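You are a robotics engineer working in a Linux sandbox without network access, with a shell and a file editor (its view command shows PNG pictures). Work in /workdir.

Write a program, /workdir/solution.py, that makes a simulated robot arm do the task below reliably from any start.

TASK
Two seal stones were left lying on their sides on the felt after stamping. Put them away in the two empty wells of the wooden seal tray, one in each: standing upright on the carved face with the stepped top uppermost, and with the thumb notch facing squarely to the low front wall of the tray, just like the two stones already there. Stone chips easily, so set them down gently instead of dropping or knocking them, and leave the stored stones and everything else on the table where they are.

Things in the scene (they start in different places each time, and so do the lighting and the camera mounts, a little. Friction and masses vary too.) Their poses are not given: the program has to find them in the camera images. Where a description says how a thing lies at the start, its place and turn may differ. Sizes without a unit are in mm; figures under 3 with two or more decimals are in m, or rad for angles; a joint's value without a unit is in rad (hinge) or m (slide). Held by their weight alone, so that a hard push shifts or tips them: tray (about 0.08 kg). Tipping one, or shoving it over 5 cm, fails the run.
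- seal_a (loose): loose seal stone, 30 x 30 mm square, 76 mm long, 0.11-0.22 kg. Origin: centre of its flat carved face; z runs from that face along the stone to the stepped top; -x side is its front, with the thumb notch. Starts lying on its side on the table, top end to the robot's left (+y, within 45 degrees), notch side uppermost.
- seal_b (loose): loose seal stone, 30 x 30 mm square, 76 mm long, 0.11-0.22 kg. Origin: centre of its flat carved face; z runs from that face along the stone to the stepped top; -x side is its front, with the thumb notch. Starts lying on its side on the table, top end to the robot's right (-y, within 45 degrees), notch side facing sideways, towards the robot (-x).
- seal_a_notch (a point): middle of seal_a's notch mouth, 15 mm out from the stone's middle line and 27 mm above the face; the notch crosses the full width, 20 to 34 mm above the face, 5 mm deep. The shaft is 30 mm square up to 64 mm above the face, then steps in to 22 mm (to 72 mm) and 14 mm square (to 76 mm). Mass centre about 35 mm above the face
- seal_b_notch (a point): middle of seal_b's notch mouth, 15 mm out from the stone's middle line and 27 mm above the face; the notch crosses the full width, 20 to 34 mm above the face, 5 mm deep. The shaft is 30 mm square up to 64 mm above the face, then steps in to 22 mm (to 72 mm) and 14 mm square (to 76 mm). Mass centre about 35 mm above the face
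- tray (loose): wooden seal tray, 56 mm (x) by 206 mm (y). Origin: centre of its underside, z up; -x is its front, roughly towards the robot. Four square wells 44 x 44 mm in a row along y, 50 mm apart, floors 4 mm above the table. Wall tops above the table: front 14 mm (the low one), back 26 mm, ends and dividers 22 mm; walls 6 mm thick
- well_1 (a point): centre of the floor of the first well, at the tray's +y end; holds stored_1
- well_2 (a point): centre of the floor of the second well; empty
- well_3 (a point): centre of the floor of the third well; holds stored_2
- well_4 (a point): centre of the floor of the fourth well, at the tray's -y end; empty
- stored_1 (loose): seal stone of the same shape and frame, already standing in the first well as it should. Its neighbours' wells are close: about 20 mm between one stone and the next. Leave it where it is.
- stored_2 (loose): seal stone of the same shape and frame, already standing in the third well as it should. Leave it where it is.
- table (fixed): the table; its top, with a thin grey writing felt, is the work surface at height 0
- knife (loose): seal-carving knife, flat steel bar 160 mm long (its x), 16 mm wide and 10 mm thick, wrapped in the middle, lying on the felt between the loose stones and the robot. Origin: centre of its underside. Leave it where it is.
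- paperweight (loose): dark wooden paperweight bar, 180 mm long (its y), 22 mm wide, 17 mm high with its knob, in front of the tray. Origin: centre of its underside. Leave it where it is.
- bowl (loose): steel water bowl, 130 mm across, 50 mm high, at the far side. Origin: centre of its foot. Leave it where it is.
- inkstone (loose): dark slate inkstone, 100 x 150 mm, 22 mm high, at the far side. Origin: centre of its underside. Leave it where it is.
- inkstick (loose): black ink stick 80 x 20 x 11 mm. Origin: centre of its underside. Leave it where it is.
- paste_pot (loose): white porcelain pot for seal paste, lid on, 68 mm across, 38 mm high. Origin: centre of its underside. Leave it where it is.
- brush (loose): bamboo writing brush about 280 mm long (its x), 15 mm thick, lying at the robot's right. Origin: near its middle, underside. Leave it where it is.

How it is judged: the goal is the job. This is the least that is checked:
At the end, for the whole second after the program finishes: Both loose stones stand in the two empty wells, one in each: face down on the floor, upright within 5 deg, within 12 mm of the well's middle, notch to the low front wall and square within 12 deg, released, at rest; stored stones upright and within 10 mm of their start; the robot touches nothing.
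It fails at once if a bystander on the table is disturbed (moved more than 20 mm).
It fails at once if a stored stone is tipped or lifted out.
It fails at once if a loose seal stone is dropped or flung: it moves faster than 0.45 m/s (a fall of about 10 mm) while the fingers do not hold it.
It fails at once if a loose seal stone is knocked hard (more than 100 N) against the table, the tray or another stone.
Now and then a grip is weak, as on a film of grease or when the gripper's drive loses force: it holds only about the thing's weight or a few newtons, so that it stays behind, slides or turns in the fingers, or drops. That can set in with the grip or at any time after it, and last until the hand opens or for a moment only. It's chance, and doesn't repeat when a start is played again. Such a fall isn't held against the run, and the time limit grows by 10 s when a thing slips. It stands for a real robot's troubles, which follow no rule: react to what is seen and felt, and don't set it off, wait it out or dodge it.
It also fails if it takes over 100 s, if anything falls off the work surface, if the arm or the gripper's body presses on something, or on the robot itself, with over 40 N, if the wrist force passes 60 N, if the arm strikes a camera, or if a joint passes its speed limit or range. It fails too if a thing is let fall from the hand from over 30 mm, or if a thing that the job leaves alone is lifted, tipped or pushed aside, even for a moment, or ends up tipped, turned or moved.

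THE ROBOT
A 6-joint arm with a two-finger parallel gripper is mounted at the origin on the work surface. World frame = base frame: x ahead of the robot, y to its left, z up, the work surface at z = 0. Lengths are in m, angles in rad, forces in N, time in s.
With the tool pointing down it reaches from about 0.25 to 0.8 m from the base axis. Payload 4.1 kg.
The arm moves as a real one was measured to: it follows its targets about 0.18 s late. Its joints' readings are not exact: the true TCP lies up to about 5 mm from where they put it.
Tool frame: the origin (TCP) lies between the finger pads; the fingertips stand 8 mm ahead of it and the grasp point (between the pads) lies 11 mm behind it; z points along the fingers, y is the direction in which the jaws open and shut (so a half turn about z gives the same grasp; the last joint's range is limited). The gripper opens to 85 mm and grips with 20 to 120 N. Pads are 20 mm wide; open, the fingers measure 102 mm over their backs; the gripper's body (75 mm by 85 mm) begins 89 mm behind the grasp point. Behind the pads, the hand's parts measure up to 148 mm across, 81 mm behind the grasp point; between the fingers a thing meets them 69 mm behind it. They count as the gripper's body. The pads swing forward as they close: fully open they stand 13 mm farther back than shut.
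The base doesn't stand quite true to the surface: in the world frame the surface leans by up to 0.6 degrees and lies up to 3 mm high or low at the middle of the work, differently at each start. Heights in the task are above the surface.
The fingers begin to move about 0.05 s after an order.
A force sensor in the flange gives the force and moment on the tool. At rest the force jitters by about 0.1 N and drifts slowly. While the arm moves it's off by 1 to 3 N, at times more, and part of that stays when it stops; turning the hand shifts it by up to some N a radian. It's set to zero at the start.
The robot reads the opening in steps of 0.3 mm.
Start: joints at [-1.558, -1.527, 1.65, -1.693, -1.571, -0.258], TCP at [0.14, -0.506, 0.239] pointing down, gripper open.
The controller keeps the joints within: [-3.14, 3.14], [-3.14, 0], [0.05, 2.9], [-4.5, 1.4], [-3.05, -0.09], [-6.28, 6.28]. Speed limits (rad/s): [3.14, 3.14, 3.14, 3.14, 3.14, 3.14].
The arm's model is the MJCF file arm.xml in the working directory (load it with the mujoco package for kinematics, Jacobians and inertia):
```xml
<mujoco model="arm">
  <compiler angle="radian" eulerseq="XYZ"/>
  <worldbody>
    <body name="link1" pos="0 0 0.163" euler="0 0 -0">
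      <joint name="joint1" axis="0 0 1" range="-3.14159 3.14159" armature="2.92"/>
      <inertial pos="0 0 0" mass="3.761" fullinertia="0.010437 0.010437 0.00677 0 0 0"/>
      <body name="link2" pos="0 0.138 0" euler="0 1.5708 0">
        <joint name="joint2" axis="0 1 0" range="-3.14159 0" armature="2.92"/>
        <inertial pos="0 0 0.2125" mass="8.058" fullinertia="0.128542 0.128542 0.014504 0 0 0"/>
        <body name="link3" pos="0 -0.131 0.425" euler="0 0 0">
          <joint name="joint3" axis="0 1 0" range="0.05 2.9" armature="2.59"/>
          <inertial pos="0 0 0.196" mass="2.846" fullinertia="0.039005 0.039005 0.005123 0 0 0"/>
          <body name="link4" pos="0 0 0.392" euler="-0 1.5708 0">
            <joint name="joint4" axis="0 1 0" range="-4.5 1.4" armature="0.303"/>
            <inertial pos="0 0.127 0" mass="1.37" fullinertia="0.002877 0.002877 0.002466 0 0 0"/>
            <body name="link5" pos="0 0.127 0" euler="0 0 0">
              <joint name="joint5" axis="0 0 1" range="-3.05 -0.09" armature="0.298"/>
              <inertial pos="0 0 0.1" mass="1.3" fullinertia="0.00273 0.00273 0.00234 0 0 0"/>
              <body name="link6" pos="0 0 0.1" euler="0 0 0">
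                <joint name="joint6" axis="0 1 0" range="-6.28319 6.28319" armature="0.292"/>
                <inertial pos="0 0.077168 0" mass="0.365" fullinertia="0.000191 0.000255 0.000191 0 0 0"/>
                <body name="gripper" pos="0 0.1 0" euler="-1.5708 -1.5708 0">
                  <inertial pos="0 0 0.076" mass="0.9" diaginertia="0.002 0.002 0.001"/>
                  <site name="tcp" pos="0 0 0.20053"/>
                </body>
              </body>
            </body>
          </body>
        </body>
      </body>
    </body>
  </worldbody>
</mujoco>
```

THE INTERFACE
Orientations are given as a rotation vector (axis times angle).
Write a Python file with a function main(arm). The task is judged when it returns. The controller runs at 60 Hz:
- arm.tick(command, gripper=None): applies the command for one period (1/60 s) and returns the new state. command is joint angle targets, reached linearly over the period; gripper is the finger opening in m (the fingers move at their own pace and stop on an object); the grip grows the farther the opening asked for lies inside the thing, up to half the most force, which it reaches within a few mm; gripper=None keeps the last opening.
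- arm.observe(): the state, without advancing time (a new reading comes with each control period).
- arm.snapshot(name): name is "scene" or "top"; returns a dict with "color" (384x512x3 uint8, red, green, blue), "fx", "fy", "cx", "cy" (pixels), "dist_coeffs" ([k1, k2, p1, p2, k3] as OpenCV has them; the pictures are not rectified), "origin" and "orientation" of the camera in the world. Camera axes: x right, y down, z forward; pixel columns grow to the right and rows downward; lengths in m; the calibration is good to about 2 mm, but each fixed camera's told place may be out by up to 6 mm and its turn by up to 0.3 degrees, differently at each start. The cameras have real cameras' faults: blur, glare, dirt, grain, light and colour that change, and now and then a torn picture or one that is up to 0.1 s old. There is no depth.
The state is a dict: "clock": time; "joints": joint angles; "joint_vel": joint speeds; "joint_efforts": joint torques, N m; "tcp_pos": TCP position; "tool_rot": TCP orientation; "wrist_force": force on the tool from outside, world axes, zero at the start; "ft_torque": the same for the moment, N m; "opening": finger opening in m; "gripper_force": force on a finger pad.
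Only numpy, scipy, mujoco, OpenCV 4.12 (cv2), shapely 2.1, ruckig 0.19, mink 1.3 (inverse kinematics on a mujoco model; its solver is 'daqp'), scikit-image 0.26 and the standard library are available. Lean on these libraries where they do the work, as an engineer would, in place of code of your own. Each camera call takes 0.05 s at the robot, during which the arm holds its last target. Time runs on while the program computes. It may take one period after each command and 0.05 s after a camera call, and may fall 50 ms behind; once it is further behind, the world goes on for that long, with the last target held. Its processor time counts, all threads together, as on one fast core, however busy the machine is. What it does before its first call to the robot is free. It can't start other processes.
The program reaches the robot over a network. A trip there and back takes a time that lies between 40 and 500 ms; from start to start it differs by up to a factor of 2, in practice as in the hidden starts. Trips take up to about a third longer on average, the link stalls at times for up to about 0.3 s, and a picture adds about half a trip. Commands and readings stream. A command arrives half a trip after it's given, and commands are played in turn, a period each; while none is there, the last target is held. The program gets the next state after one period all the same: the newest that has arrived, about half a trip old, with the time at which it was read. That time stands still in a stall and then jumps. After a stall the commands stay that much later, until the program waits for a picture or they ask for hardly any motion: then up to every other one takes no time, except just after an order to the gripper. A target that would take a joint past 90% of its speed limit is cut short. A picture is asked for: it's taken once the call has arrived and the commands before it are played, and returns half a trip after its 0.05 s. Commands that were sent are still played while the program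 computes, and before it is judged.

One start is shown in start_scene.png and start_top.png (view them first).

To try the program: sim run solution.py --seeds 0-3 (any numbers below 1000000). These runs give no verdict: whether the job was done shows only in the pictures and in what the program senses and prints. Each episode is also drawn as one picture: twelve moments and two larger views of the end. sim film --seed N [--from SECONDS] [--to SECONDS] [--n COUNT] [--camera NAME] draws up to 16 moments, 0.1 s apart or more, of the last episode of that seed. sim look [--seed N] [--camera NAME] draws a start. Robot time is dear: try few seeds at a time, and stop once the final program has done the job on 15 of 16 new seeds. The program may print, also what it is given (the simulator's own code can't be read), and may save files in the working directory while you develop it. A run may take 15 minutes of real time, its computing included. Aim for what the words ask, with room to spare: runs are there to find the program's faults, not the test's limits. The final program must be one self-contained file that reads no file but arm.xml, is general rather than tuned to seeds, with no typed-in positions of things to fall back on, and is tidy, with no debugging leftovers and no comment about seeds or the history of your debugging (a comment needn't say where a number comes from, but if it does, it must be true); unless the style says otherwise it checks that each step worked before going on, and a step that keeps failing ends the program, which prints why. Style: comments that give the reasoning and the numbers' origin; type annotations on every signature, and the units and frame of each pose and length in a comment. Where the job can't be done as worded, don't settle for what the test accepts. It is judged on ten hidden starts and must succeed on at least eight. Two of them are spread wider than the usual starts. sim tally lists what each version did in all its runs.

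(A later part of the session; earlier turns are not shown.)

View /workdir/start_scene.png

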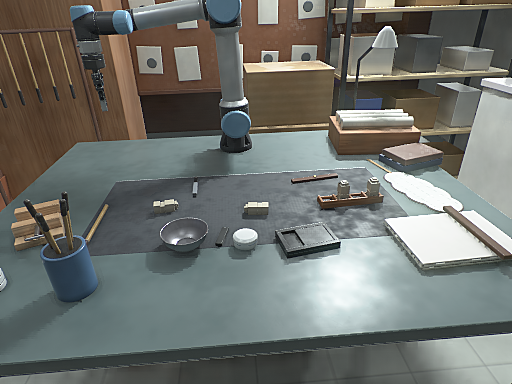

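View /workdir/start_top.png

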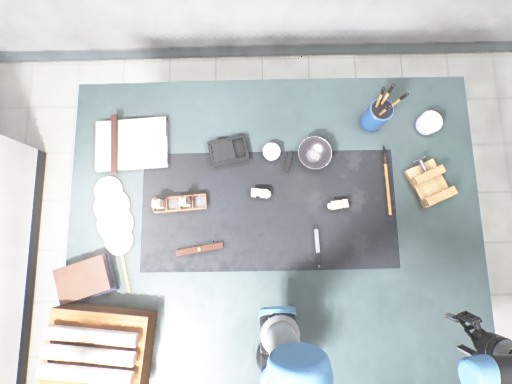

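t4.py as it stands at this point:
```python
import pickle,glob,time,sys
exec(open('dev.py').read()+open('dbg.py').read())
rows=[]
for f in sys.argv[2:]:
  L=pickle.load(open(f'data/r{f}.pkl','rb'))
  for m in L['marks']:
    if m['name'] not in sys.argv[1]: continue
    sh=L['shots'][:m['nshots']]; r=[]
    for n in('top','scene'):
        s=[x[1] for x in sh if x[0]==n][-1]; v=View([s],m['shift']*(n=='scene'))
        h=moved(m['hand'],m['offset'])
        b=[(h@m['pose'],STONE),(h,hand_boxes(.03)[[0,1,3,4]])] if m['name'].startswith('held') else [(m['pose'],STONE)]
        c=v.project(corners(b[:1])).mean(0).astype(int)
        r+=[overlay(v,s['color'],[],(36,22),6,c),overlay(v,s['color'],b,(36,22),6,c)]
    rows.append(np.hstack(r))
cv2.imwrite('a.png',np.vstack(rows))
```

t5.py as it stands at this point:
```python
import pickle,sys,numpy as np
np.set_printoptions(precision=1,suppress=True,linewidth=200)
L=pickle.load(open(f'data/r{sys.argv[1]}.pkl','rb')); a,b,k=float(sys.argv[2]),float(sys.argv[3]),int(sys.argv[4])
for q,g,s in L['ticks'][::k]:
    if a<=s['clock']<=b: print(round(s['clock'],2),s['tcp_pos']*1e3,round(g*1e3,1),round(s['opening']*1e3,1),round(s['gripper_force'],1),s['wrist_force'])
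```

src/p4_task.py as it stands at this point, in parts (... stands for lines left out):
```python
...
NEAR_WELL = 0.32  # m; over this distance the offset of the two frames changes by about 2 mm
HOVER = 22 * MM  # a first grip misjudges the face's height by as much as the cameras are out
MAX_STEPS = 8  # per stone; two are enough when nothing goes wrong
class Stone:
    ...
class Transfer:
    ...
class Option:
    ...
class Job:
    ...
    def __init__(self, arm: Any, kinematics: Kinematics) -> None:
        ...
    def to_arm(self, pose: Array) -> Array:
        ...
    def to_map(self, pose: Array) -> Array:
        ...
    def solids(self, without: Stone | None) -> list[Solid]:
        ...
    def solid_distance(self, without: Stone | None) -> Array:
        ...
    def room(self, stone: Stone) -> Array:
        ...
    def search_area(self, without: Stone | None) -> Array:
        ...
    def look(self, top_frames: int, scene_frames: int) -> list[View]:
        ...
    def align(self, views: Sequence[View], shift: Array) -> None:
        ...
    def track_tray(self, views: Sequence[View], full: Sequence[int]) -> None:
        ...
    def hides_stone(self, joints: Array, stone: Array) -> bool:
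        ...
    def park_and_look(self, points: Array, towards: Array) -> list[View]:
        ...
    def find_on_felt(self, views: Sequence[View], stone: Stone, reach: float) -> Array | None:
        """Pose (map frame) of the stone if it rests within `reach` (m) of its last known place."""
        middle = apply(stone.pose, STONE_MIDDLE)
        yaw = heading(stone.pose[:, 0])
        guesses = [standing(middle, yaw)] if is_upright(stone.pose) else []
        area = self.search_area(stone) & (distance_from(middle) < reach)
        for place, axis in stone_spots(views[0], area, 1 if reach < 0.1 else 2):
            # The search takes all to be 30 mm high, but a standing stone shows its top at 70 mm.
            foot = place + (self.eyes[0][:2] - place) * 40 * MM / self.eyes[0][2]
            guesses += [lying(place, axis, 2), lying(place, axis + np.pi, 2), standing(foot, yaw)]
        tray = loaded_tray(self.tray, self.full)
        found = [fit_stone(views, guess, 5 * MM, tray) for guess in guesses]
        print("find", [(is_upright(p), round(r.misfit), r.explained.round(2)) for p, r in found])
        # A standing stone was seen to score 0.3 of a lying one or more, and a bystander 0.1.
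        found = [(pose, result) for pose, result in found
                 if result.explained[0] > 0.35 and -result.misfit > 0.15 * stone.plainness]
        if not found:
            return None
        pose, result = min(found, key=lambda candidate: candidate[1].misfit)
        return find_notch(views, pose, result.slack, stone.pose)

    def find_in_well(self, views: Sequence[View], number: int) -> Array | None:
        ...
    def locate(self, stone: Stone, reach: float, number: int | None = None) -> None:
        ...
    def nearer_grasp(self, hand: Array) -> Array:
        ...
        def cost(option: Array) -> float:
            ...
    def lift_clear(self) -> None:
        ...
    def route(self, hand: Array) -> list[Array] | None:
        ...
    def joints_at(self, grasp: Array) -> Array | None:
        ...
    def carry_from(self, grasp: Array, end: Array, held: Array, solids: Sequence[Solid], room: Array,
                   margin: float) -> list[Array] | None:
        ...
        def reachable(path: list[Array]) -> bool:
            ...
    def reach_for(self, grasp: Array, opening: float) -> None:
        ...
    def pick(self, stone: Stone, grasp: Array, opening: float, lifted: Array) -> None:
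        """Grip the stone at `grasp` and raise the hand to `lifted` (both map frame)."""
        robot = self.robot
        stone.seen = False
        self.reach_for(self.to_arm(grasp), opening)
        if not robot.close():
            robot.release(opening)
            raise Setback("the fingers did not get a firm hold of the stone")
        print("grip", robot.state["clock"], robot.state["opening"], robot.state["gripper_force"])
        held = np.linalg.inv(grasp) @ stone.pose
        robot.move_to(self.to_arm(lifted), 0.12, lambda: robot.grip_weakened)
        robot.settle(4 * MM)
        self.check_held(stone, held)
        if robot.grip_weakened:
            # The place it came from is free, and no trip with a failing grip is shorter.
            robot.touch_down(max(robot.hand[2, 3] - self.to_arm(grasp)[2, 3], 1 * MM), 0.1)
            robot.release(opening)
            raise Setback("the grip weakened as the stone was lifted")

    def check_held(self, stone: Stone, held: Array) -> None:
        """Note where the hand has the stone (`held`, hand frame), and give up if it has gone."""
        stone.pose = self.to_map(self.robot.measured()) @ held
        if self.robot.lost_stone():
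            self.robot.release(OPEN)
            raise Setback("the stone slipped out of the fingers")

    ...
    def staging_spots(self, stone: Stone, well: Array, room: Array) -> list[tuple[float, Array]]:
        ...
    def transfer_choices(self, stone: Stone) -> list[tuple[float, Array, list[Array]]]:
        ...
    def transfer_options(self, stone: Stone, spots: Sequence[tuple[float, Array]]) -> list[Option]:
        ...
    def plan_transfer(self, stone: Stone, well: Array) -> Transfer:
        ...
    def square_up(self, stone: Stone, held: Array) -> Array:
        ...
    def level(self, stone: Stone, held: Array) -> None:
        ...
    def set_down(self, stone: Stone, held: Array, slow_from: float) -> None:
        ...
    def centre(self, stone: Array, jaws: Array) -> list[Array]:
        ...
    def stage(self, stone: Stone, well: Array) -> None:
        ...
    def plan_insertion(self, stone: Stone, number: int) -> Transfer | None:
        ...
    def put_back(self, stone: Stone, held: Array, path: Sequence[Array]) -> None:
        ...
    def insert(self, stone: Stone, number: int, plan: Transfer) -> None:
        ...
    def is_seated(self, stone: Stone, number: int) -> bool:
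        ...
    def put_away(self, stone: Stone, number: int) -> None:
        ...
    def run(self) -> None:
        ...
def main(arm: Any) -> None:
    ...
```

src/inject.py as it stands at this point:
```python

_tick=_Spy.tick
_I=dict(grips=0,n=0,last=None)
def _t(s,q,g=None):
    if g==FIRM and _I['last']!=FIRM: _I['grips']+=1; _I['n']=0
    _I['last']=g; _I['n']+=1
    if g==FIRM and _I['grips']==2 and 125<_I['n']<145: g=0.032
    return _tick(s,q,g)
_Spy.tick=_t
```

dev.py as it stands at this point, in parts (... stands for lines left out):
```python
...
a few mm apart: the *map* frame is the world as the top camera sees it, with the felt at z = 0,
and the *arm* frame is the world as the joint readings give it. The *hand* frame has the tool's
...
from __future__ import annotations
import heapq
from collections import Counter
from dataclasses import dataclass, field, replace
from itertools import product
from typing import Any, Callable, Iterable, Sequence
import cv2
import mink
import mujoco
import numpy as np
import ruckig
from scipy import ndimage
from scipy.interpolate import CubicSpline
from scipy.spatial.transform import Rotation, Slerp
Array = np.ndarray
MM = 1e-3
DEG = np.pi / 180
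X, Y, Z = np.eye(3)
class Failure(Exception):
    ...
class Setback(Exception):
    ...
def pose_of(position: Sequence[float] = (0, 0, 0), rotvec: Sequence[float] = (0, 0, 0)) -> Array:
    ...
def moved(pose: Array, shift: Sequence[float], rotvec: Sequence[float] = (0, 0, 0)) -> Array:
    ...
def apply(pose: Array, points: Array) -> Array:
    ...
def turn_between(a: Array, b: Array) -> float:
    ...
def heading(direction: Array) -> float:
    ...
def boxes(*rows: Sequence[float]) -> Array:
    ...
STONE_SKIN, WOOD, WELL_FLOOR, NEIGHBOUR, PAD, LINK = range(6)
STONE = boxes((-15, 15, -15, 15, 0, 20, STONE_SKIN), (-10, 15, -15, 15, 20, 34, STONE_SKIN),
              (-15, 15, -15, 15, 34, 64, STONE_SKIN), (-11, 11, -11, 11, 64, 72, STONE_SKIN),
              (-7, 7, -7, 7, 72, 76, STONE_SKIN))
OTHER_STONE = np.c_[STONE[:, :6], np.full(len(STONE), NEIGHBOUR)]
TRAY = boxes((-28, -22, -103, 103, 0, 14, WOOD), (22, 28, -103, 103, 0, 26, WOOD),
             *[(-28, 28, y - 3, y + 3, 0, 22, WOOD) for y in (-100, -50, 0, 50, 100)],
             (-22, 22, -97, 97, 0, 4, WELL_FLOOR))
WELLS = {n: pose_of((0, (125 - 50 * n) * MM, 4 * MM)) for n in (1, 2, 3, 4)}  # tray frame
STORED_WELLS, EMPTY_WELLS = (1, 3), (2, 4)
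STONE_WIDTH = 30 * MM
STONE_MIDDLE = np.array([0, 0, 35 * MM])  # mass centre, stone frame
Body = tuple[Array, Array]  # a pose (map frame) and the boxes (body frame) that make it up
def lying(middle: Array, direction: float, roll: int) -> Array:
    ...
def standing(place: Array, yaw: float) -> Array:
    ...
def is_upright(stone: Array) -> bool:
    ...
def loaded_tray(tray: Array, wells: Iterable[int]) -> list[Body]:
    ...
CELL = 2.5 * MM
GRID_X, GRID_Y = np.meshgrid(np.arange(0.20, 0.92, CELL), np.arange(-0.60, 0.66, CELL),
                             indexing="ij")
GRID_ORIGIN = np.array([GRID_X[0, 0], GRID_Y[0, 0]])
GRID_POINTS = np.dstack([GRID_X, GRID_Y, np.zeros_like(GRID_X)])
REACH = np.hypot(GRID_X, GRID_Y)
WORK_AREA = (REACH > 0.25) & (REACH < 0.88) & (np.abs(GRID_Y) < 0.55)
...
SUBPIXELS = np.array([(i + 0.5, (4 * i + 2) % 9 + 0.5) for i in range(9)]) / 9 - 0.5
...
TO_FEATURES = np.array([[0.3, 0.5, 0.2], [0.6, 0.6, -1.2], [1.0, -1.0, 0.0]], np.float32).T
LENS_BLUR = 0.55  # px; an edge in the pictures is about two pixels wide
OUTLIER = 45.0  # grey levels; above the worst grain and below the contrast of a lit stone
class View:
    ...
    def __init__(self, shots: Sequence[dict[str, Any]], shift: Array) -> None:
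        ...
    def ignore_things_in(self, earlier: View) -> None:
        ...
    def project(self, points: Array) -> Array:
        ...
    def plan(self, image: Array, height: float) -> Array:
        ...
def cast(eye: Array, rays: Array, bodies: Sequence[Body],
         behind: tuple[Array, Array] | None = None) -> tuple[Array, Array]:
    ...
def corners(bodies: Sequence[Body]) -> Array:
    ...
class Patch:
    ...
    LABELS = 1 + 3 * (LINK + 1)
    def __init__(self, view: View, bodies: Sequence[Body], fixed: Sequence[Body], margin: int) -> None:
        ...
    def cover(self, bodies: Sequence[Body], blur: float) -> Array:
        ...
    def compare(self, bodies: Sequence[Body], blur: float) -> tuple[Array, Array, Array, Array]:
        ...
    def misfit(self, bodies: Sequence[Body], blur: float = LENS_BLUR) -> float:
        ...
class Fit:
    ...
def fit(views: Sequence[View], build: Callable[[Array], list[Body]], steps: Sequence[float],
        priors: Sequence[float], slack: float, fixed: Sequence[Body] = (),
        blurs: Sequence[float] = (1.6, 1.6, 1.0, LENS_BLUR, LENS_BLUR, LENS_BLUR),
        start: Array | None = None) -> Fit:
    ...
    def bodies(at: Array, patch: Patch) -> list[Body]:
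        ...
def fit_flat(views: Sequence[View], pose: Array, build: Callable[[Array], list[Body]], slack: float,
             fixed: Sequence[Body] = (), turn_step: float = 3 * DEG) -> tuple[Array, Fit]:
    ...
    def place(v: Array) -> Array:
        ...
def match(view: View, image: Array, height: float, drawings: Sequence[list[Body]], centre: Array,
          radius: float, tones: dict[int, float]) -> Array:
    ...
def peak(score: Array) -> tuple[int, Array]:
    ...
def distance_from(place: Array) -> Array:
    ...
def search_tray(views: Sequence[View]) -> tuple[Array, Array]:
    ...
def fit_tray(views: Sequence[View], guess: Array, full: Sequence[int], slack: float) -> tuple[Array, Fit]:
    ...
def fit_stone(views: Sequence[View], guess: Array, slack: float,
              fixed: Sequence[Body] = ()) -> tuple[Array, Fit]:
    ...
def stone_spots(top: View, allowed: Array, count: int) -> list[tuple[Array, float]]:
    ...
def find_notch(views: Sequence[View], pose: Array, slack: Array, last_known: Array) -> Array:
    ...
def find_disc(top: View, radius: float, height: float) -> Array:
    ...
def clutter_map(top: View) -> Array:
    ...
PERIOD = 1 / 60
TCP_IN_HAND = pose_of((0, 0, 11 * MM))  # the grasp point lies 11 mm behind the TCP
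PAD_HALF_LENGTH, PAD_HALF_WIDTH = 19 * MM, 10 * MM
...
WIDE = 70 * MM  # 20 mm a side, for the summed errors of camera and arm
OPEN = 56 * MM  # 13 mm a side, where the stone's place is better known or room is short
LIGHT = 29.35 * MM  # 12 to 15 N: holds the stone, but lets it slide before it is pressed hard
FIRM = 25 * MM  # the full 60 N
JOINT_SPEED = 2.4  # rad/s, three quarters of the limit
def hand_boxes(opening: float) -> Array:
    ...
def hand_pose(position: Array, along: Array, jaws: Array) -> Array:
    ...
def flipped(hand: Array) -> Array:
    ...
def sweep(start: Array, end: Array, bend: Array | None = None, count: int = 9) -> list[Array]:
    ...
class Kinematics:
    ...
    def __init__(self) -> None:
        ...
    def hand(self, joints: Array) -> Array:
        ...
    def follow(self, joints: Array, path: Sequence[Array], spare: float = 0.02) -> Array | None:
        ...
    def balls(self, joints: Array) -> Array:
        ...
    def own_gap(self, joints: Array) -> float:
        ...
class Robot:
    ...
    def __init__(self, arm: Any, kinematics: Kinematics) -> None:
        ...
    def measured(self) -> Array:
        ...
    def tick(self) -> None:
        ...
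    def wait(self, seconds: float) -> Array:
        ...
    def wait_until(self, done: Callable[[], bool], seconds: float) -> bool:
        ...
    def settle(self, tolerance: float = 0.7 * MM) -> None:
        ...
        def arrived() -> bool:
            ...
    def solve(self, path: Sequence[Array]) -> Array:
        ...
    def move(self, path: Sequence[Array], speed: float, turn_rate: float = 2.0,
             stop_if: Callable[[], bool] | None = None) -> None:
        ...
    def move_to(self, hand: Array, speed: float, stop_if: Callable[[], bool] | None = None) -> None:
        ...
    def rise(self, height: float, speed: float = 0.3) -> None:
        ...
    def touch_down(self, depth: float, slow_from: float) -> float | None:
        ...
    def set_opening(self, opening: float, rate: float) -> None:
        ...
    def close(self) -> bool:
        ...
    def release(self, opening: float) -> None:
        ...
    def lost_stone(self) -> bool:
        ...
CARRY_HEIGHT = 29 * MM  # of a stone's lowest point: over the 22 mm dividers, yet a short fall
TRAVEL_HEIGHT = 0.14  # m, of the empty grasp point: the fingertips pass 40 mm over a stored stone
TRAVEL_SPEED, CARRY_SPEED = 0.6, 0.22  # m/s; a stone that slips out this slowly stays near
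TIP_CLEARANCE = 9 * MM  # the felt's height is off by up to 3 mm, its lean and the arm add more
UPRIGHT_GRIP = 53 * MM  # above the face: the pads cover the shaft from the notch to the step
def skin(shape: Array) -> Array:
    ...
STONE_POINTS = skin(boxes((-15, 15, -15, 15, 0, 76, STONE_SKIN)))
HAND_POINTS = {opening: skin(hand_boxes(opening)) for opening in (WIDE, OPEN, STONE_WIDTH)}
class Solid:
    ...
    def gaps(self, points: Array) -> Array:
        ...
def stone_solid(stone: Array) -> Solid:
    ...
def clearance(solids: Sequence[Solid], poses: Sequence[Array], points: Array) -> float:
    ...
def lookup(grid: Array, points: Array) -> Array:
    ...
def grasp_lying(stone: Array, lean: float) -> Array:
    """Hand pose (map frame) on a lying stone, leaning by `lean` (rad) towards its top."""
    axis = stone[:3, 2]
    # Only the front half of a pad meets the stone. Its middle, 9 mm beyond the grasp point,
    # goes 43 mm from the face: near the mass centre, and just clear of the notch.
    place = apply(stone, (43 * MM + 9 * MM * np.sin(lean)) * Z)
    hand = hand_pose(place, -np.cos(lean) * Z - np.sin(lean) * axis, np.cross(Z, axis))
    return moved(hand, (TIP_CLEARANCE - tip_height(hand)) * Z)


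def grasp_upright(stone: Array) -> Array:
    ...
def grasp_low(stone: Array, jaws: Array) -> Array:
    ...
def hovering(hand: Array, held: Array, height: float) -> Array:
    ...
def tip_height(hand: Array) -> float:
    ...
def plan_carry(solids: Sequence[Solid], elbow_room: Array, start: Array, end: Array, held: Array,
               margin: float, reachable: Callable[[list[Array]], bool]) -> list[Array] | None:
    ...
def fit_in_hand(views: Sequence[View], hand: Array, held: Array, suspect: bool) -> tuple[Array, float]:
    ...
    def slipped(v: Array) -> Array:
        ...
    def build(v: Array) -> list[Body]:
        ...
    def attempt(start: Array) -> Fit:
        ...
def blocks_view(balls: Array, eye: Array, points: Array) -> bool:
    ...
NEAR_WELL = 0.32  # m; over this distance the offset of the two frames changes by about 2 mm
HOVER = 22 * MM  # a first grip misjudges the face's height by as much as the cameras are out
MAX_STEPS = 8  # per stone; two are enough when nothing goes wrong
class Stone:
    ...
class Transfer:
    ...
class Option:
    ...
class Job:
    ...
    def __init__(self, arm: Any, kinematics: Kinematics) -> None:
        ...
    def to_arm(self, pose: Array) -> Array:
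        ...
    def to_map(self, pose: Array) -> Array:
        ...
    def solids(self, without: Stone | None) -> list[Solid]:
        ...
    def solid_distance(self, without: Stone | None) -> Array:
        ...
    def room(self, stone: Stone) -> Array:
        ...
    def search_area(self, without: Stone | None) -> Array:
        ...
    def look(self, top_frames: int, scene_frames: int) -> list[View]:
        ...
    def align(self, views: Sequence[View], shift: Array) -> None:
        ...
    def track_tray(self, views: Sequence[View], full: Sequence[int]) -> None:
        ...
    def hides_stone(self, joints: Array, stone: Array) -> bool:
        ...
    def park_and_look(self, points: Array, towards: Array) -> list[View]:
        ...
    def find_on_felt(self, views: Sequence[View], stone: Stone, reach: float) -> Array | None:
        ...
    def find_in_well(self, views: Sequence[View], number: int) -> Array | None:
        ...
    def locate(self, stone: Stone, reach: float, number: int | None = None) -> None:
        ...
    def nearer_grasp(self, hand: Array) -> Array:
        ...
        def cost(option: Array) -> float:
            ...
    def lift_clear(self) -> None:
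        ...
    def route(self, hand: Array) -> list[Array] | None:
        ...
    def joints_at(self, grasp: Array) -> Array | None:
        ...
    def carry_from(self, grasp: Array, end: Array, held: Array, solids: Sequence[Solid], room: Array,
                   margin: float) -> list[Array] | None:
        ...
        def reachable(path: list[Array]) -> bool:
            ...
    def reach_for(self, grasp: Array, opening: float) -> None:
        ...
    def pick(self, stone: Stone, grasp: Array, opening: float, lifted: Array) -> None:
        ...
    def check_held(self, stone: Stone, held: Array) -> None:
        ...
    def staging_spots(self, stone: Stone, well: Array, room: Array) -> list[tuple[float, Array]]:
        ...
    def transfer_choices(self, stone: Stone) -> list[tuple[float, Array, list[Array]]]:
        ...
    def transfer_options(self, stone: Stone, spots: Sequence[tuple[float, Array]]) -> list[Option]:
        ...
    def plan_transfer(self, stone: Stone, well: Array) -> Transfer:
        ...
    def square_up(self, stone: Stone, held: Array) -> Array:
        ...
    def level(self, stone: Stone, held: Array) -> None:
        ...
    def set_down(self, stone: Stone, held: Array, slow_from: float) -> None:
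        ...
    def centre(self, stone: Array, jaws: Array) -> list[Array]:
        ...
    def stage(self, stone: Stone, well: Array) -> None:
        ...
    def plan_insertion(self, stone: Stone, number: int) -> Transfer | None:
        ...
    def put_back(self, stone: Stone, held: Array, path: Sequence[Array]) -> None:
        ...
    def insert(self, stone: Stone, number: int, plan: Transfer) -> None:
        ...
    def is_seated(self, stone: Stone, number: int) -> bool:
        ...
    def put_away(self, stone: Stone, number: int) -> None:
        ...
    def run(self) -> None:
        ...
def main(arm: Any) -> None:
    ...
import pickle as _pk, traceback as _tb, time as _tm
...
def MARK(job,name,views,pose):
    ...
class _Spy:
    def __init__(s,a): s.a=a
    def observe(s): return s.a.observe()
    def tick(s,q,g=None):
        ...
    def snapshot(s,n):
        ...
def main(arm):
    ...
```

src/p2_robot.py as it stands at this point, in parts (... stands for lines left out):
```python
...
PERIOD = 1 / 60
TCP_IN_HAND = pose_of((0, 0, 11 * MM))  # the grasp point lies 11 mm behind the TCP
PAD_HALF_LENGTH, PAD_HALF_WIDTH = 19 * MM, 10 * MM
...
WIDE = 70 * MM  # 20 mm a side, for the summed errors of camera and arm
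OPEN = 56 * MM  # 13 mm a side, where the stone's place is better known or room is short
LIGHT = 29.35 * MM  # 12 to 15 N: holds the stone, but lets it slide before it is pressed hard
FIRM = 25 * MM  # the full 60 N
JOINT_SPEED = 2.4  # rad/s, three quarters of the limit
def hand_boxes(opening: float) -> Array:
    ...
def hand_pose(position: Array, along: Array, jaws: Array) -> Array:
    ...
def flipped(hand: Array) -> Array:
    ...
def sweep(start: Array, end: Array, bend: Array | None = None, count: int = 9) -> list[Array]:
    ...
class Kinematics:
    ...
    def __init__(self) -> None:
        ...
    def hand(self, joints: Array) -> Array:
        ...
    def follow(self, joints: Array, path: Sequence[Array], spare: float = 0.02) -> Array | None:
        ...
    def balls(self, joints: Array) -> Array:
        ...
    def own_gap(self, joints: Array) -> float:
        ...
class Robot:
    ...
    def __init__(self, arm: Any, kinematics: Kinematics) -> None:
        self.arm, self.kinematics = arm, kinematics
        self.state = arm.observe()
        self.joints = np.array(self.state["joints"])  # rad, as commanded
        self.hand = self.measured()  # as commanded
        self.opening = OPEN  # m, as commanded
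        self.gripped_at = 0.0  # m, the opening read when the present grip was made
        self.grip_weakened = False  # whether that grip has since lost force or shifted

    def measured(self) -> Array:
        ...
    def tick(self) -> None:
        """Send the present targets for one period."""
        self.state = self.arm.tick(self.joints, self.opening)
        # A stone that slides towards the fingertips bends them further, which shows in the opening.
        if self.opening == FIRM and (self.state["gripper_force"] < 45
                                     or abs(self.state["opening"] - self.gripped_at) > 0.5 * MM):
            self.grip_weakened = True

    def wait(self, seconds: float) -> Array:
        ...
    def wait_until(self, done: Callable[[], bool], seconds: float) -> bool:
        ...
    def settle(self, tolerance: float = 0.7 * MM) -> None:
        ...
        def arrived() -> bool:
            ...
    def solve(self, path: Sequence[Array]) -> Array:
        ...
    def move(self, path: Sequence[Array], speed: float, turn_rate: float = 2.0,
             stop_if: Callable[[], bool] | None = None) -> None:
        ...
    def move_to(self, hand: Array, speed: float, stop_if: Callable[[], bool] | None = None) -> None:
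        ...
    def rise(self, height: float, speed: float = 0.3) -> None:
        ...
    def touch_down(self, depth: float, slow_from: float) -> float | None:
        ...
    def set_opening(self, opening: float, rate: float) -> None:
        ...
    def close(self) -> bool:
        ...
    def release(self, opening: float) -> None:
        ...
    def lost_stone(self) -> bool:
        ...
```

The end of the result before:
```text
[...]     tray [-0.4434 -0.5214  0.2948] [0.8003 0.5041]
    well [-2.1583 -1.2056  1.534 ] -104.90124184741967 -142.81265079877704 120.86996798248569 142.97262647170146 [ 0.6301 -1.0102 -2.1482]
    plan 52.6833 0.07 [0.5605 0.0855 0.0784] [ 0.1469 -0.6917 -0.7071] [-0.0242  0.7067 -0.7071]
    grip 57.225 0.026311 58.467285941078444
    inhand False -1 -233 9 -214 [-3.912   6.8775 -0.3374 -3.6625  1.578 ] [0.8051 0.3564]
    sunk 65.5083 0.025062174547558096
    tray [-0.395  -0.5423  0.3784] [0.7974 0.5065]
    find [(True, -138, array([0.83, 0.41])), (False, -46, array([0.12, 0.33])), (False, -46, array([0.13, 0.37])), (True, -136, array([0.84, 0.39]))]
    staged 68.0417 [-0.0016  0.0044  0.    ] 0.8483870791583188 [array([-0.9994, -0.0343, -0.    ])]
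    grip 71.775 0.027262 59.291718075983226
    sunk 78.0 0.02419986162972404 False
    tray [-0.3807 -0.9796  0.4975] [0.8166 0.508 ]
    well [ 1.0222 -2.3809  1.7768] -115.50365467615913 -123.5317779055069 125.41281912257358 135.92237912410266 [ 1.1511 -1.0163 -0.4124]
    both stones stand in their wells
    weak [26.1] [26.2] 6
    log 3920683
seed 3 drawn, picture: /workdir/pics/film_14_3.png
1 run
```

```bash
cd /workdir; python t4.py found,placed 3920683; python t5.py 3920683 25 27.5 6; sim film --seed 3 --from 25 --to 34 --n 12; sim tally | tail -3
```

View /workdir/a.png

```text
25.02 [493.6 208.4  70.9] 25.0 26.9 59.3 [ 0.3  0.4 -1.1]
25.1 [488.7 225.3  70.9] 32.0 26.9 59.3 [ 0.4  0.5 -2. ]
25.21 [484.  248.1  70.9] 32.0 26.9 59.3 [-0.1 -0.5 -1.6]
25.32 [481.3 271.5  71.1] 32.0 32.0 0.0 [-0.6 -1.3  0.9]
25.41 [480.5 291.3  71.1] 25.0 32.0 0.0 [ 0.2  1.1 -0.5]
25.51 [480.8 310.6  71.1] 25.0 32.0 0.0 [-0.6 -0.8 -0.1]
25.6 [481.4 323.2  71.1] 25.0 25.7 0.0 [ 0.2  0.1 -0.2]
25.71 [481.8 330.7  71. ] 25.0 25.0 0.0 [-0.1 -0.8 -0.4]
25.81 [481.9 333.2  71.5] 25.0 25.0 0.0 [ 0.6 -0.  -0.6]
25.91 [481.9 334.   74.1] 25.0 25.0 0.0 [ 0.4 -1.  -0.4]
26.01 [482.  334.3  78.8] 25.0 25.0 0.0 [ 0.1  0.3 -2. ]
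26.12 [482.1 334.4  83.2] 25.0 25.0 0.0 [ 0.   0.5 -0.7]
26.22 [482.1 334.4  85.1] 29.0 25.0 0.0 [ 0.4 -0.  -1.1]
26.3 [482.1 334.4  85.6] 37.1 25.7 0.0 [ 0.1 -0.1 -1.1]
26.42 [482.  334.4  85.9] 45.2 33.3 0.0 [ 0.3 -0.2 -1.2]
26.51 [482.  334.4  86. ] 53.3 40.6 0.0 [ 0.2 -0.1 -0.8]
26.61 [482.  334.4  86. ] 56.0 48.5 0.0 [ 0.1 -0.2 -1. ]
26.7 [482.  334.4  86. ] 56.0 55.8 0.0 [-0.1  0.  -0.8]
26.82 [482.  334.4  86. ] 56.0 56.1 0.0 [ 0.3 -0.1 -1. ]
26.91 [481.9 334.3  87.2] 56.0 56.1 0.0 [ 0.4 -0.3 -1.5]
27.02 [481.8 334.3  94.7] 56.0 56.1 0.0 [-0.1 -0.9 -1.9]
27.11 [482.1 334.4 106.5] 56.0 56.1 0.0 [ 1.  -0.9 -1.8]
27.21 [482.3 334.5 118.8] 56.0 56.1 0.0 [-0.3 -0.3 -0.8]
27.31 [482.2 334.5 125.4] 56.0 56.1 0.0 [-0.4 -0.2 -0.6]
27.39 [480.8 335.3 127.7] 56.0 56.1 0.0 [ 1.1 -0.3 -0.7]
picture: /workdir/pics/part_0_3.png
version 5, dev.py: 4 runs, on seeds 9,11,13-14; peak wrist force 21 N, highest fall 0 mm, largest shift of a thing to be left alone 0 mm
version 6, inj.py: 1 runs, on seeds 3; peak wrist force 13 N, highest fall 16 mm, largest shift of a thing to be left alone 0 mm
The program as it stands hasn't run.
```

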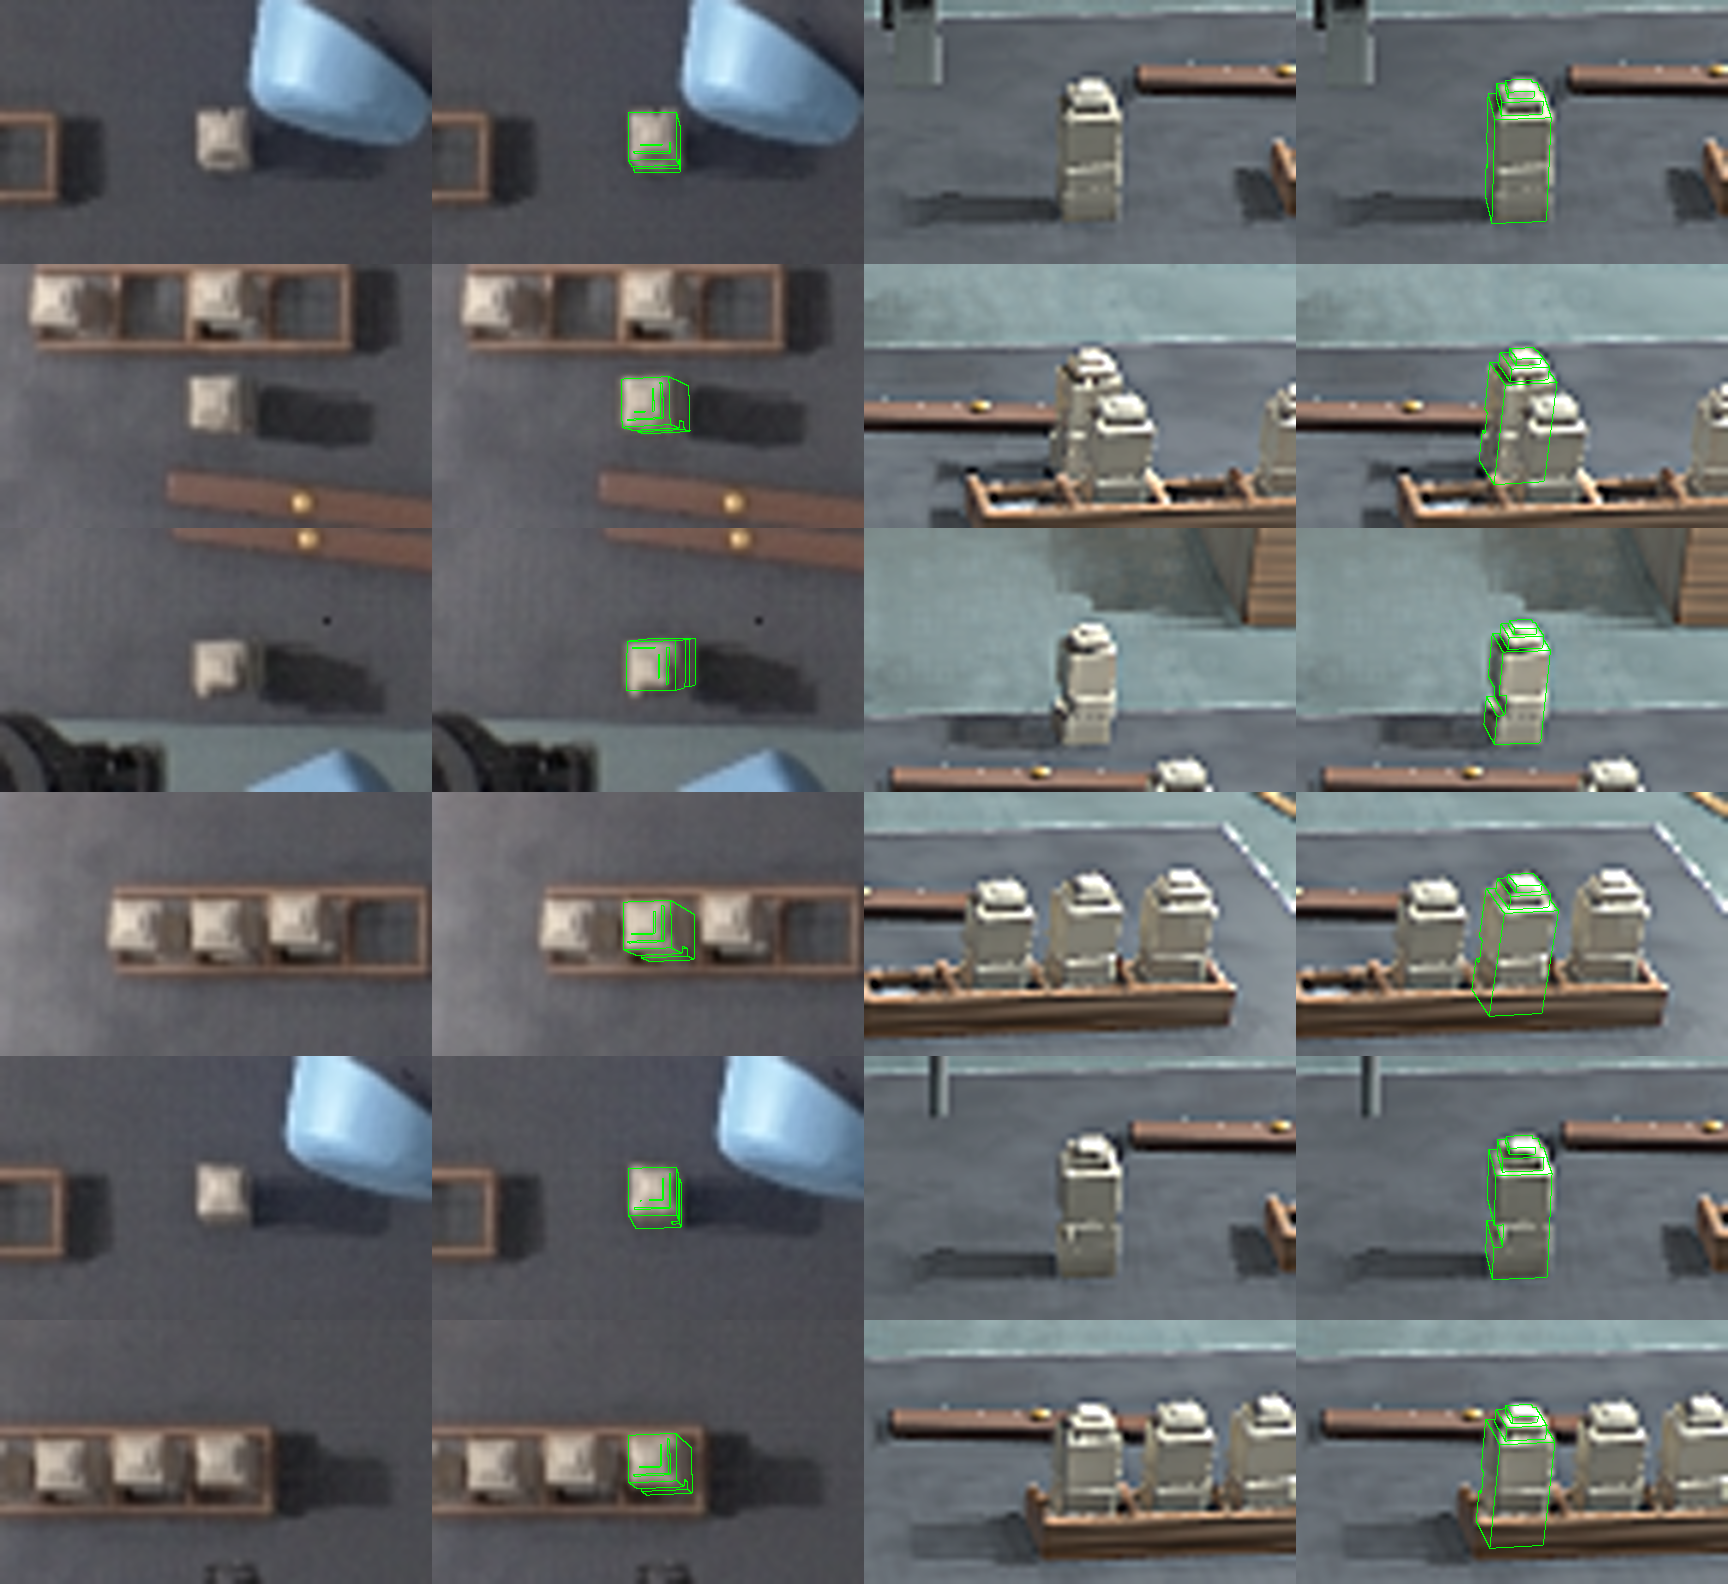

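```bash
cd /workdir; python - <<'E'
exec(open('ed.py').read())
load('src/p4_task.py')
rep('''        # A standing stone was seen to score 0.3 of a lying one or more, and a bystander 0.1.
        found = [(pose, result) for pose, result in found
                 if result.explained[0] > 0.35 and -result.misfit > 0.15 * stone.plainness]''','''        # A standing stone was seen to score 0.23 of a lying one or more, a bystander under 0.1.
        found = [(pose, result) for pose, result in found
                 if result.explained[0] > 0.25 and -result.misfit > 0.14 * stone.plainness]''')
save()
E
cat src/p[0-4]*.py src/spy.py > dev.py
sed "s/_I\['grips'\]==2 and 125<_I\['n'\]<145/_I['grips']==1 and 112<_I['n']<132/" src/inject.py | cat dev.py - > inj.py; sim run inj.py --seeds 5 | cut -c1-250
sed "s/_I\['grips'\]==2 and 125<_I\['n'\]<145: g=0.032/_I['grips']==1 and 78<_I['n']<105: g=0.02993/" src/inject.py | cat dev.py - | sed 's/(43 \* MM + 9 \* MM/((56 if not _I["grips"] else 43) * MM + 9 * MM/' > inj.py; sim run inj.py --seeds 7 | cut -c1-250
```

```text
seed 5: ran (67.53 s, 4.54 s of it while the program computed)
  peaks (forces smoothed over 0.04 s; joint_speed as a share of its limit): {'wrist_N': 17.44, 'joint_speed': 0.75}
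  printed:
    tray [0.4622 0.3571] -8.001382935123807 [-0.2969 -0.4334  0.9986] [0.5786 0.3844] [0.005  0.0025 0.    ] [ 0.003  -0.0007  0.    ]
    stone [ 0.5757 -0.2255  0.015 ] -128.95637065905152 [0.9178 0.4981] -579.4766824167186
    stone [0.5701 0.054  0.015 ] 97.4206629979102 [0.8914 0.6057] -677.7186316072957
    plan 0.0 0.07 [0.498  0.1656 0.0784] [ 0.0913 -0.7012 -0.7071] [ 0.0984  0.7002 -0.7071]
    grip 5.425 0.026628 59.12294838577509
    setback at 8 s: the stone slipped out of the fingers
    tray [ 0.0113  0.0727 -0.0204] [0.559  0.2865]
    find [(True, -208, array([0.49, 0.08])), (False, -584, array([0.89, 0.4 ])), (False, -538, array([0.82, 0.37])), (True, -206, array([0.49, 0.08])), (False, -89, array([0.55, 0.06])), (False, -87, array([0.55, 0.06])), (True, -47, array([0.35, 0.0
    plan 9.825 0.07 [0.498  0.1656 0.0784] [-0.1171 -0.6974 -0.7071] [ 0.0984  0.7002 -0.7071]
    grip 14.3083 0.026628 59.12096913903952
    inhand False -2 -301 25 -220 [-0.3082 10.3975 -3.0103 -3.9238  4.8924] [0.6513 0.2941]
    sunk 20.6667 0.018184993071884134
    tray [ 0.0038 -0.0779 -0.0418] [0.5733 0.2958]
    find [(True, -299, array([0.73, 0.37])), (False, -174, array([0.07, 0.31])), (False, -173, array([0.07, 0.32])), (True, -298, array([0.73, 0.37]))]
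    staged 26.5917 [-0.0017  0.003   0.    ] 2.2491975246859797 [array([ 0.9903, -0.1392,  0.    ]), array([ 0.1392,  0.9903, -0.    ])]
    grip 30.8833 0.027262 59.112936618039384
    sunk 37.4167 0.022868890548238978 False
    tray [ 0.3055 -0.1708 -0.0001] [0.5955 0.316 ]
    well [ 0.7313 -1.5687  2.0139] -199.72364386784216 -180.86552527750007 151.12479066746553 135.6453458964782 [-3.8731  3.1461  4.0805]
    plan 39.4667 0.07 [0.502  0.1944 0.0784] [ 0.4446  0.5499 -0.7071] [-0.0984 -0.7002 -0.7071]
    grip 43.6667 0.026311 58.826547232456505
    inhand False 0 -282 0 -284 [ 3.8842  1.8027  1.0269  1.637  -2.5273] [0.3133 0.296 ]
    sunk 51.8583 0.02501458551658095
    tray [ 0.177  -0.0957 -0.1539] [0.5935 0.3115]
    find [(True, -284, array([0.74, 0.36])), (False, -170, array([0.08, 0.31])), (False, -169, array([0.08, 0.33])), (True, -281, array([0.73, 0.36]))]
    staged 53.775 [-0.0019 -0.0028  0.    ] 1.4339959387279608 [array([-0.9903,  0.1392, -0.    ])]
    grip 57.725 0.027262 58.35665162667283
    sunk 63.3583 0.0238671269943374 False
    tray [ 0.8773 -0.2022  0.2433] [0.6745 0.3294]
    well [ 1.4793 -0.8097 -1.9733] -213.12877218605377 -155.35664908526414 102.06548400985625 99.57750111431102 [-4.0522  3.0613  5.6115]
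    both stones stand in their wells
    weak [] [] 0
    log 3899258
seed 5 drawn, picture: /workdir/pics/film_15_5.png
1 run
seed 7: ran (70.58 s, 3.83 s of it while the program computed)
  peaks (forces smoothed over 0.04 s; joint_speed as a share of its limit): {'wrist_N': 22.76, 'joint_speed': 0.76}
  printed:
    tray [0.5579 0.2421] -9.502064844713102 [ 0.3873 -0.4194 -0.5021] [0.7551 0.4621] [ 0.0125 -0.005   0.    ] [-0.0025 -0.0013  0.    ]
    stone [ 0.6072 -0.3173  0.015 ] 101.54677246760278 [0.9194 0.7959] -486.25870071922776
    stone [0.5836 0.0454 0.015 ] -67.56664594137482 [0.9304 0.8053] -508.0351102184207
    plan 0.0 0.07 [0.4425 0.1149 0.0905] [-0.2349  0.5691 -0.788 ] [-0.1301 -0.7772 -0.6157]
    grip 5.75 0.026628 59.01334304471675
    setback at 8 s: the grip weakened as the stone was lifted
    tray [0.039  0.0233 0.0438] [0.7486 0.457 ]
    find [(False, -431, array([0.81, 0.74])), (False, -466, array([0.9 , 0.79])), (True, -148, array([0.43, 0.11])), (False, -219, array([ 0.27, -0.14])), (False, -212, array([ 0.27, -0.17])), (True, -215, array([0.19, 0.31]))]
    plan 9.5083 0.07 [0.4424 0.1143 0.0784] [-0.2881  0.6457 -0.7071] [-0.1167 -0.6974 -0.7071]
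    grip 14.275 0.026628 59.310413669550144
    inhand False 1 -82 11 -92 [14.4591  0.1608  0.538   8.2813 -5.0464] [0.0883 0.28  ]
    sunk 21.9917 0.02525497704124984
    tray [0.0185 0.0103 0.0054] [0.7564 0.4591]
    find [(True, -126, array([0.82, 0.45])), (False, -42, array([0.2 , 0.29])), (False, -43, array([0.21, 0.34])), (True, -125, array([0.81, 0.44]))]
    staged 28.8083 [-0.0035  0.001   0.    ] 0.0025478471021925632 [array([-0.9863,  0.1651, -0.    ]), array([-0.1651, -0.9863,  0.    ])]
    grip 32.7083 0.027262 58.9258736371994
    sunk 38.9083 0.02263179128334021 False
    tray [-0.4314  0.0089  0.0021] [0.7596 0.4215]
    well [-1.2802  0.6799  0.1372] -91.44868166947089 -99.8757970945804 90.42268945760186 88.18158584931088 [-0.4592 -1.561  -6.686 ]
    plan 40.875 0.07 [0.4776 0.0257 0.0784] [ 0.1415 -0.6928 -0.7071] [ 0.1167  0.6974 -0.7071]
    grip 45.4833 0.026628 59.16157383509333
    inhand False 0 -234 21 -195 [ 1.6071  6.2997 -0.7994 -4.9621  0.4134] [0.7369 0.4005]
    sunk 52.7333 0.019373932060275323
    tray [-0.5857  0.0422  0.0688] [0.7544 0.4332]
    find [(True, -182, array([0.85, 0.52])), (False, -45, array([0.21, 0.18])), (False, -46, array([0.22, 0.21])), (True, -185, array([0.86, 0.53]))]
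    staged 55.2 [0.0001 0.0009 0.    ] 0.26328203554451857 [array([ 0.9863, -0.1651,  0.    ])]
    grip 59.6167 0.027262 58.77452650980558
    sunk 65.8833 0.02316508523994011 False
    tray [-0.6606 -0.0113  0.0188] [0.7992 0.3967]
    well [-1.408  -0.5678 -0.757 ] -102.33158042549265 -70.19714966879023 112.01734394408479 97.57672452363232 [-0.775  -1.4551 -4.4742]
    both stones stand in their wells
    weak [6.1] [6.2] 5
    log 3709081
seed 7 drawn, picture: /workdir/pics/film_16_7.png
1 run
```

```bash
cd /workdir; python - <<'E'
exec(open('ed.py').read())
load('src/p4_task.py')
rep('''        # A standing stone was seen to score 0.23 of a lying one or more, a bystander under 0.1.
        found = [(pose, result) for pose, result in found
                 if result.explained[0] > 0.25 and -result.misfit > 0.14 * stone.plainness]''','''        # True fits were seen to explain 0.7 or more in the two views together, and a standing
        # stone to be at least 0.23 as plain as a lying one.
        found = [(pose, result) for pose, result in found
                 if result.explained.sum() > 0.55 and -result.misfit > 0.14 * stone.plainness]''')
rep("min(found, key=lambda candidate: candidate[1].misfit)","max(found, key=lambda candidate: candidate[1].explained.sum())")
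rep('''        """Note where the hand has the stone (`held`, hand frame), and give up if it has gone."""
        stone.pose = self.to_map(self.robot.measured()) @ held''','''        """Note where the hand last had the stone (`held`, hand frame), and give up if it has gone."""
        stone.pose = self.to_map(self.robot.last_touch) @ held''')
rep('''            robot.release(opening)
            raise Setback("the grip weakened as''','''            robot.release(opening)
            stone.pose = grasp @ held
            raise Setback("the grip weakened as''')
save()
load('src/p2_robot.py')
rep('''        # A stone that slides towards''','''        if self.state["gripper_force"] > 3:
            self.last_touch = self.measured()
        # A stone that slides towards''')
rep('''        self.gripped_at = 0.0''','''        self.last_touch = self.hand  # as read when the pads last bore on something
        self.gripped_at = 0.0''')
save()
E
cat src/p[0-4]*.py src/spy.py > dev.py
cat > src/inject2.py <<'E'

_sq=Job.square_up; _C=[]
def _s(self,stone,held):
    _C.append(1); r=self.robot; kind=FAULTS.get(len(_C))
    if kind is None: return _sq(self,stone,held)
    r.rise(0.01); hand=r.hand
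    lean=np.sign(np.cross(Z,-hand[:3,2])@hand[:3,1])
    new=moved(hand,np.zeros(3),-lean*kind[1]*DEG*hand[:3,1]); r.move_to(new,0.1); r.settle()
    if kind[0]=='drop':
        r.opening=.036; r.wait(.6); r.opening=FIRM; r.wait(.6)
        return _sq(self,stone,held)
    r.grip_weakened=kind[2]
    return _sq(self,stone,np.linalg.inv(new)@hand@held)
Job.square_up=_s
E
(cat dev.py; echo "FAULTS={1:('drop',30),3:('turn',35,True)}"; cat src/inject2.py) > inj.py; sim run inj.py --seeds 8 | cut -c1-330
(cat dev.py; echo "FAULTS={1:('turn',65,True),3:('turn',25,False)}"; cat src/inject2.py) > inj.py; sim run inj.py --seeds 10 | cut -c1-330
```

```text
seed 8: stopped at 24.72 s: the force at the wrist passed 60 N (24.72 s, 3.57 s of it while the program computed)
  peaks (forces smoothed over 0.04 s; joint_speed as a share of its limit): {'wrist_N': 65.08, 'joint_speed': 0.72}
  printed:
    tray [0.4875 0.2413] 2.6621367947418406 [-0.016  -1.1583 -0.3379] [0.7725 0.3822] [-0.0125  0.      0.    ] [-0.0038  0.0015  0.    ]
    stone [ 0.5649 -0.4069  0.015 ] 62.53190330142922 [0.9271 0.7373] -546.2066256033582
    stone [0.5639 0.0982 0.015 ] -82.43197122417475 [0.9363 0.787 ] -510.7438144707787
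    plan 0.0 0.07 [0.4193 0.0745 0.0784] [-0.0931  0.7009 -0.7071] [ 0.0328 -0.7063 -0.7071]
    grip 5.5833 0.026628 58.944117781938985
    setback at 11 s: the stone slipped out of the fingers
    tray [ 0.114  -0.018  -0.0329] [0.7852 0.3926]
    find [(True, -139, array([0.6 , 0.12])), (False, -413, array([0.84, 0.67])), (False, -439, array([0.9 , 0.69])), (True, -137, array([0.41, 0.1 ])), (False, -24, array([ 0.43, -0.09])), (False, -24, array([ 0.45, -0.08])), (True, -23, array([ 0.5 , -0.07]))]
    plan 12.7417 0.07 [0.4193 0.0745 0.0784] [-0.2563  0.659  -0.7071] [ 0.0328 -0.7063 -0.7071]
    grip 18.0083 0.026628 58.52461063666851
    inhand True -2 -80 93 -121 [ 1.3868  0.32   -1.9041  0.7969  9.3263] [0.1195 0.115 ]
    inhand True -3 -92 93 -116 [-2.5165  1.2798 -2.4965  0.4448 10.3659] [0.1195 0.1467]
    the stone has turned 93 degrees in the fingers
    weak [20.1] [20.2] 4
    log 4159305
seed 8 drawn, picture: /workdir/pics/film_17_8.png
1 run
seed 10: ran (95.17 s, 8.73 s of it while the program computed)
  peaks (forces smoothed over 0.04 s; joint_speed as a share of its limit): {'wrist_N': 24.64, 'joint_speed': 0.74}
  printed:
    tray [0.484  0.3877] -12.695462923342193 [-1.0093  0.188   2.3045] [0.6765 0.318 ] [ 0.0075 -0.005   0.    ] [-0.0042 -0.0001  0.    ]
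    stone [0.5828 0.1111 0.015 ] -75.91308850349448 [0.9216 0.7586] -516.2275256014519
    stone [ 0.597  -0.2531  0.015 ] 100.8308654028568 [0.9053 0.7128] -496.4107567774952
    plan 0.0 0.07 [0.4632 0.1942 0.0784] [-0.1721  0.6858 -0.7071] [-0.1554 -0.6898 -0.7071]
    grip 6.1417 0.026945 59.12828072523553
    inhand True -19 -29 -64 -74 [-1.2008  3.4355 -1.307   1.2501  4.8411] [0.118]
    inhand True -14 -30 -65 -75 [-3.1767  3.122  -3.4847  2.1531  0.5496] [0.1235]
    the stone has turned -65 degrees in the fingers
    inhand True -6 -42 14 -55 [-5.7464 -3.5294 -2.216   3.9356  7.1937] [0.1136 0.1098]
    inhand True -5 -41 15 -61 [-4.8159 -2.7766 -2.589   5.4016  3.878 ] [0.1176 0.0997]
    the stone has turned 15 degrees in the fingers
    sunk 27.075 0.044020477834334645
    tray [ 0.0099 -0.0074 -0.0078] [0.6899 0.3256]
    find [(True, -85, array([0.72, 0.12])), (False, -34, array([0.13, 0.16])), (False, -33, array([0.13, 0.17])), (True, -141, array([0.81, 0.36]))]
    staged 28.9917 [0.0031 0.0251 0.    ] 0.5959222476672675 [array([-0.9756,  0.2198, -0.    ])]
    setback at 29 s: the stone does not stand where it was put
    plan 28.9917 0.07 [0.46  0.18  0.082] [ 0.  0. -1.] [ 0.  0. -1.]
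    grip 33.75 0.027579 58.84383022785187
    sunk 38.8833 0.02198205469588632
    tray [-0.0137  0.0126 -0.0089] [0.6843 0.3259]
    find [(True, -136, array([0.8 , 0.35])), (False, -33, array([0.13, 0.15])), (False, -33, array([0.13, 0.18])), (True, -136, array([0.8 , 0.36]))]
    staged 45.4083 [-0.0016  0.0032  0.    ] 0.738954854399643 [array([-0.9756,  0.2198, -0.    ]), array([-0.2198, -0.9756,  0.    ])]
    grip 49.45 0.027579 58.938758969306946
    setback at 52 s: the grip weakened as the stone was lifted
    tray [-0.0146 -0.0011 -0.0073] [0.6857 0.3234]
    find [(True, -143, array([0.85, 0.34])), (False, -36, array([0.13, 0.17])), (False, -36, array([0.13, 0.2 ])), (True, -144, array([0.85, 0.35])), (False, -169, array([0.52, 0.29])), (False, -180, array([0.57, 0.29])), (True, -116, array([0.43, 0.26]))]
    grip 57.275 0.027579 58.52745900512673
    sunk 63.8833 0.023928881285774417 False
    tray [ 0.075   0.2146 -0.0309] [0.6951 0.3028]
    well [-0.4417  0.4472  1.8595] -98.66249363492908 -115.96319884822137 131.55172163324002 137.27022143553882 [ 0.6982  1.2938 -2.1171]
    plan 65.8333 0.07 [0.4568 0.1658 0.0784] [ 0.1329 -0.6945 -0.7071] [ 0.1554  0.6898 -0.7071]
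    grip 70.5667 0.026628 59.396605014335364
    inhand False 2 -223 12 -193 [ 0.3671  7.2655 -1.3734 -5.9115 -0.2653] [0.7186 0.2794]
    sunk 78.0833 0.017930010421118317
    tray [0.0182 0.1814 0.009 ] [0.7015 0.3103]
    find [(True, -143, array([0.82, 0.34])), (False, -32, array([0.1 , 0.15])), (False, -33, array([0.1 , 0.16])), (True, -141, array([0.81, 0.34]))]
    staged 80.4833 [ 0.0006 -0.0012  0.    ] 1.1049647878800066 [array([-0.9756,  0.2198, -0.    ])]
    grip 84.4917 0.027579 58.378785812237766
    sunk 90.825 0.024209462026892864 False
    tray [-0.1906 -0.0211 -0.1263] [0.7373 0.2963]
    well [-0.8689 -0.7744 -0.1393] -123.33545608551088 -94.4888134667898 129.38853273509122 140.4462487988159 [ 1.7824  0.7442 -5.1798]
    both stones stand in their wells
    weak [49.9] [49.9] 2
    log 4249234
seed 10 drawn, picture: /workdir/pics/film_18_10.png
1 run
```

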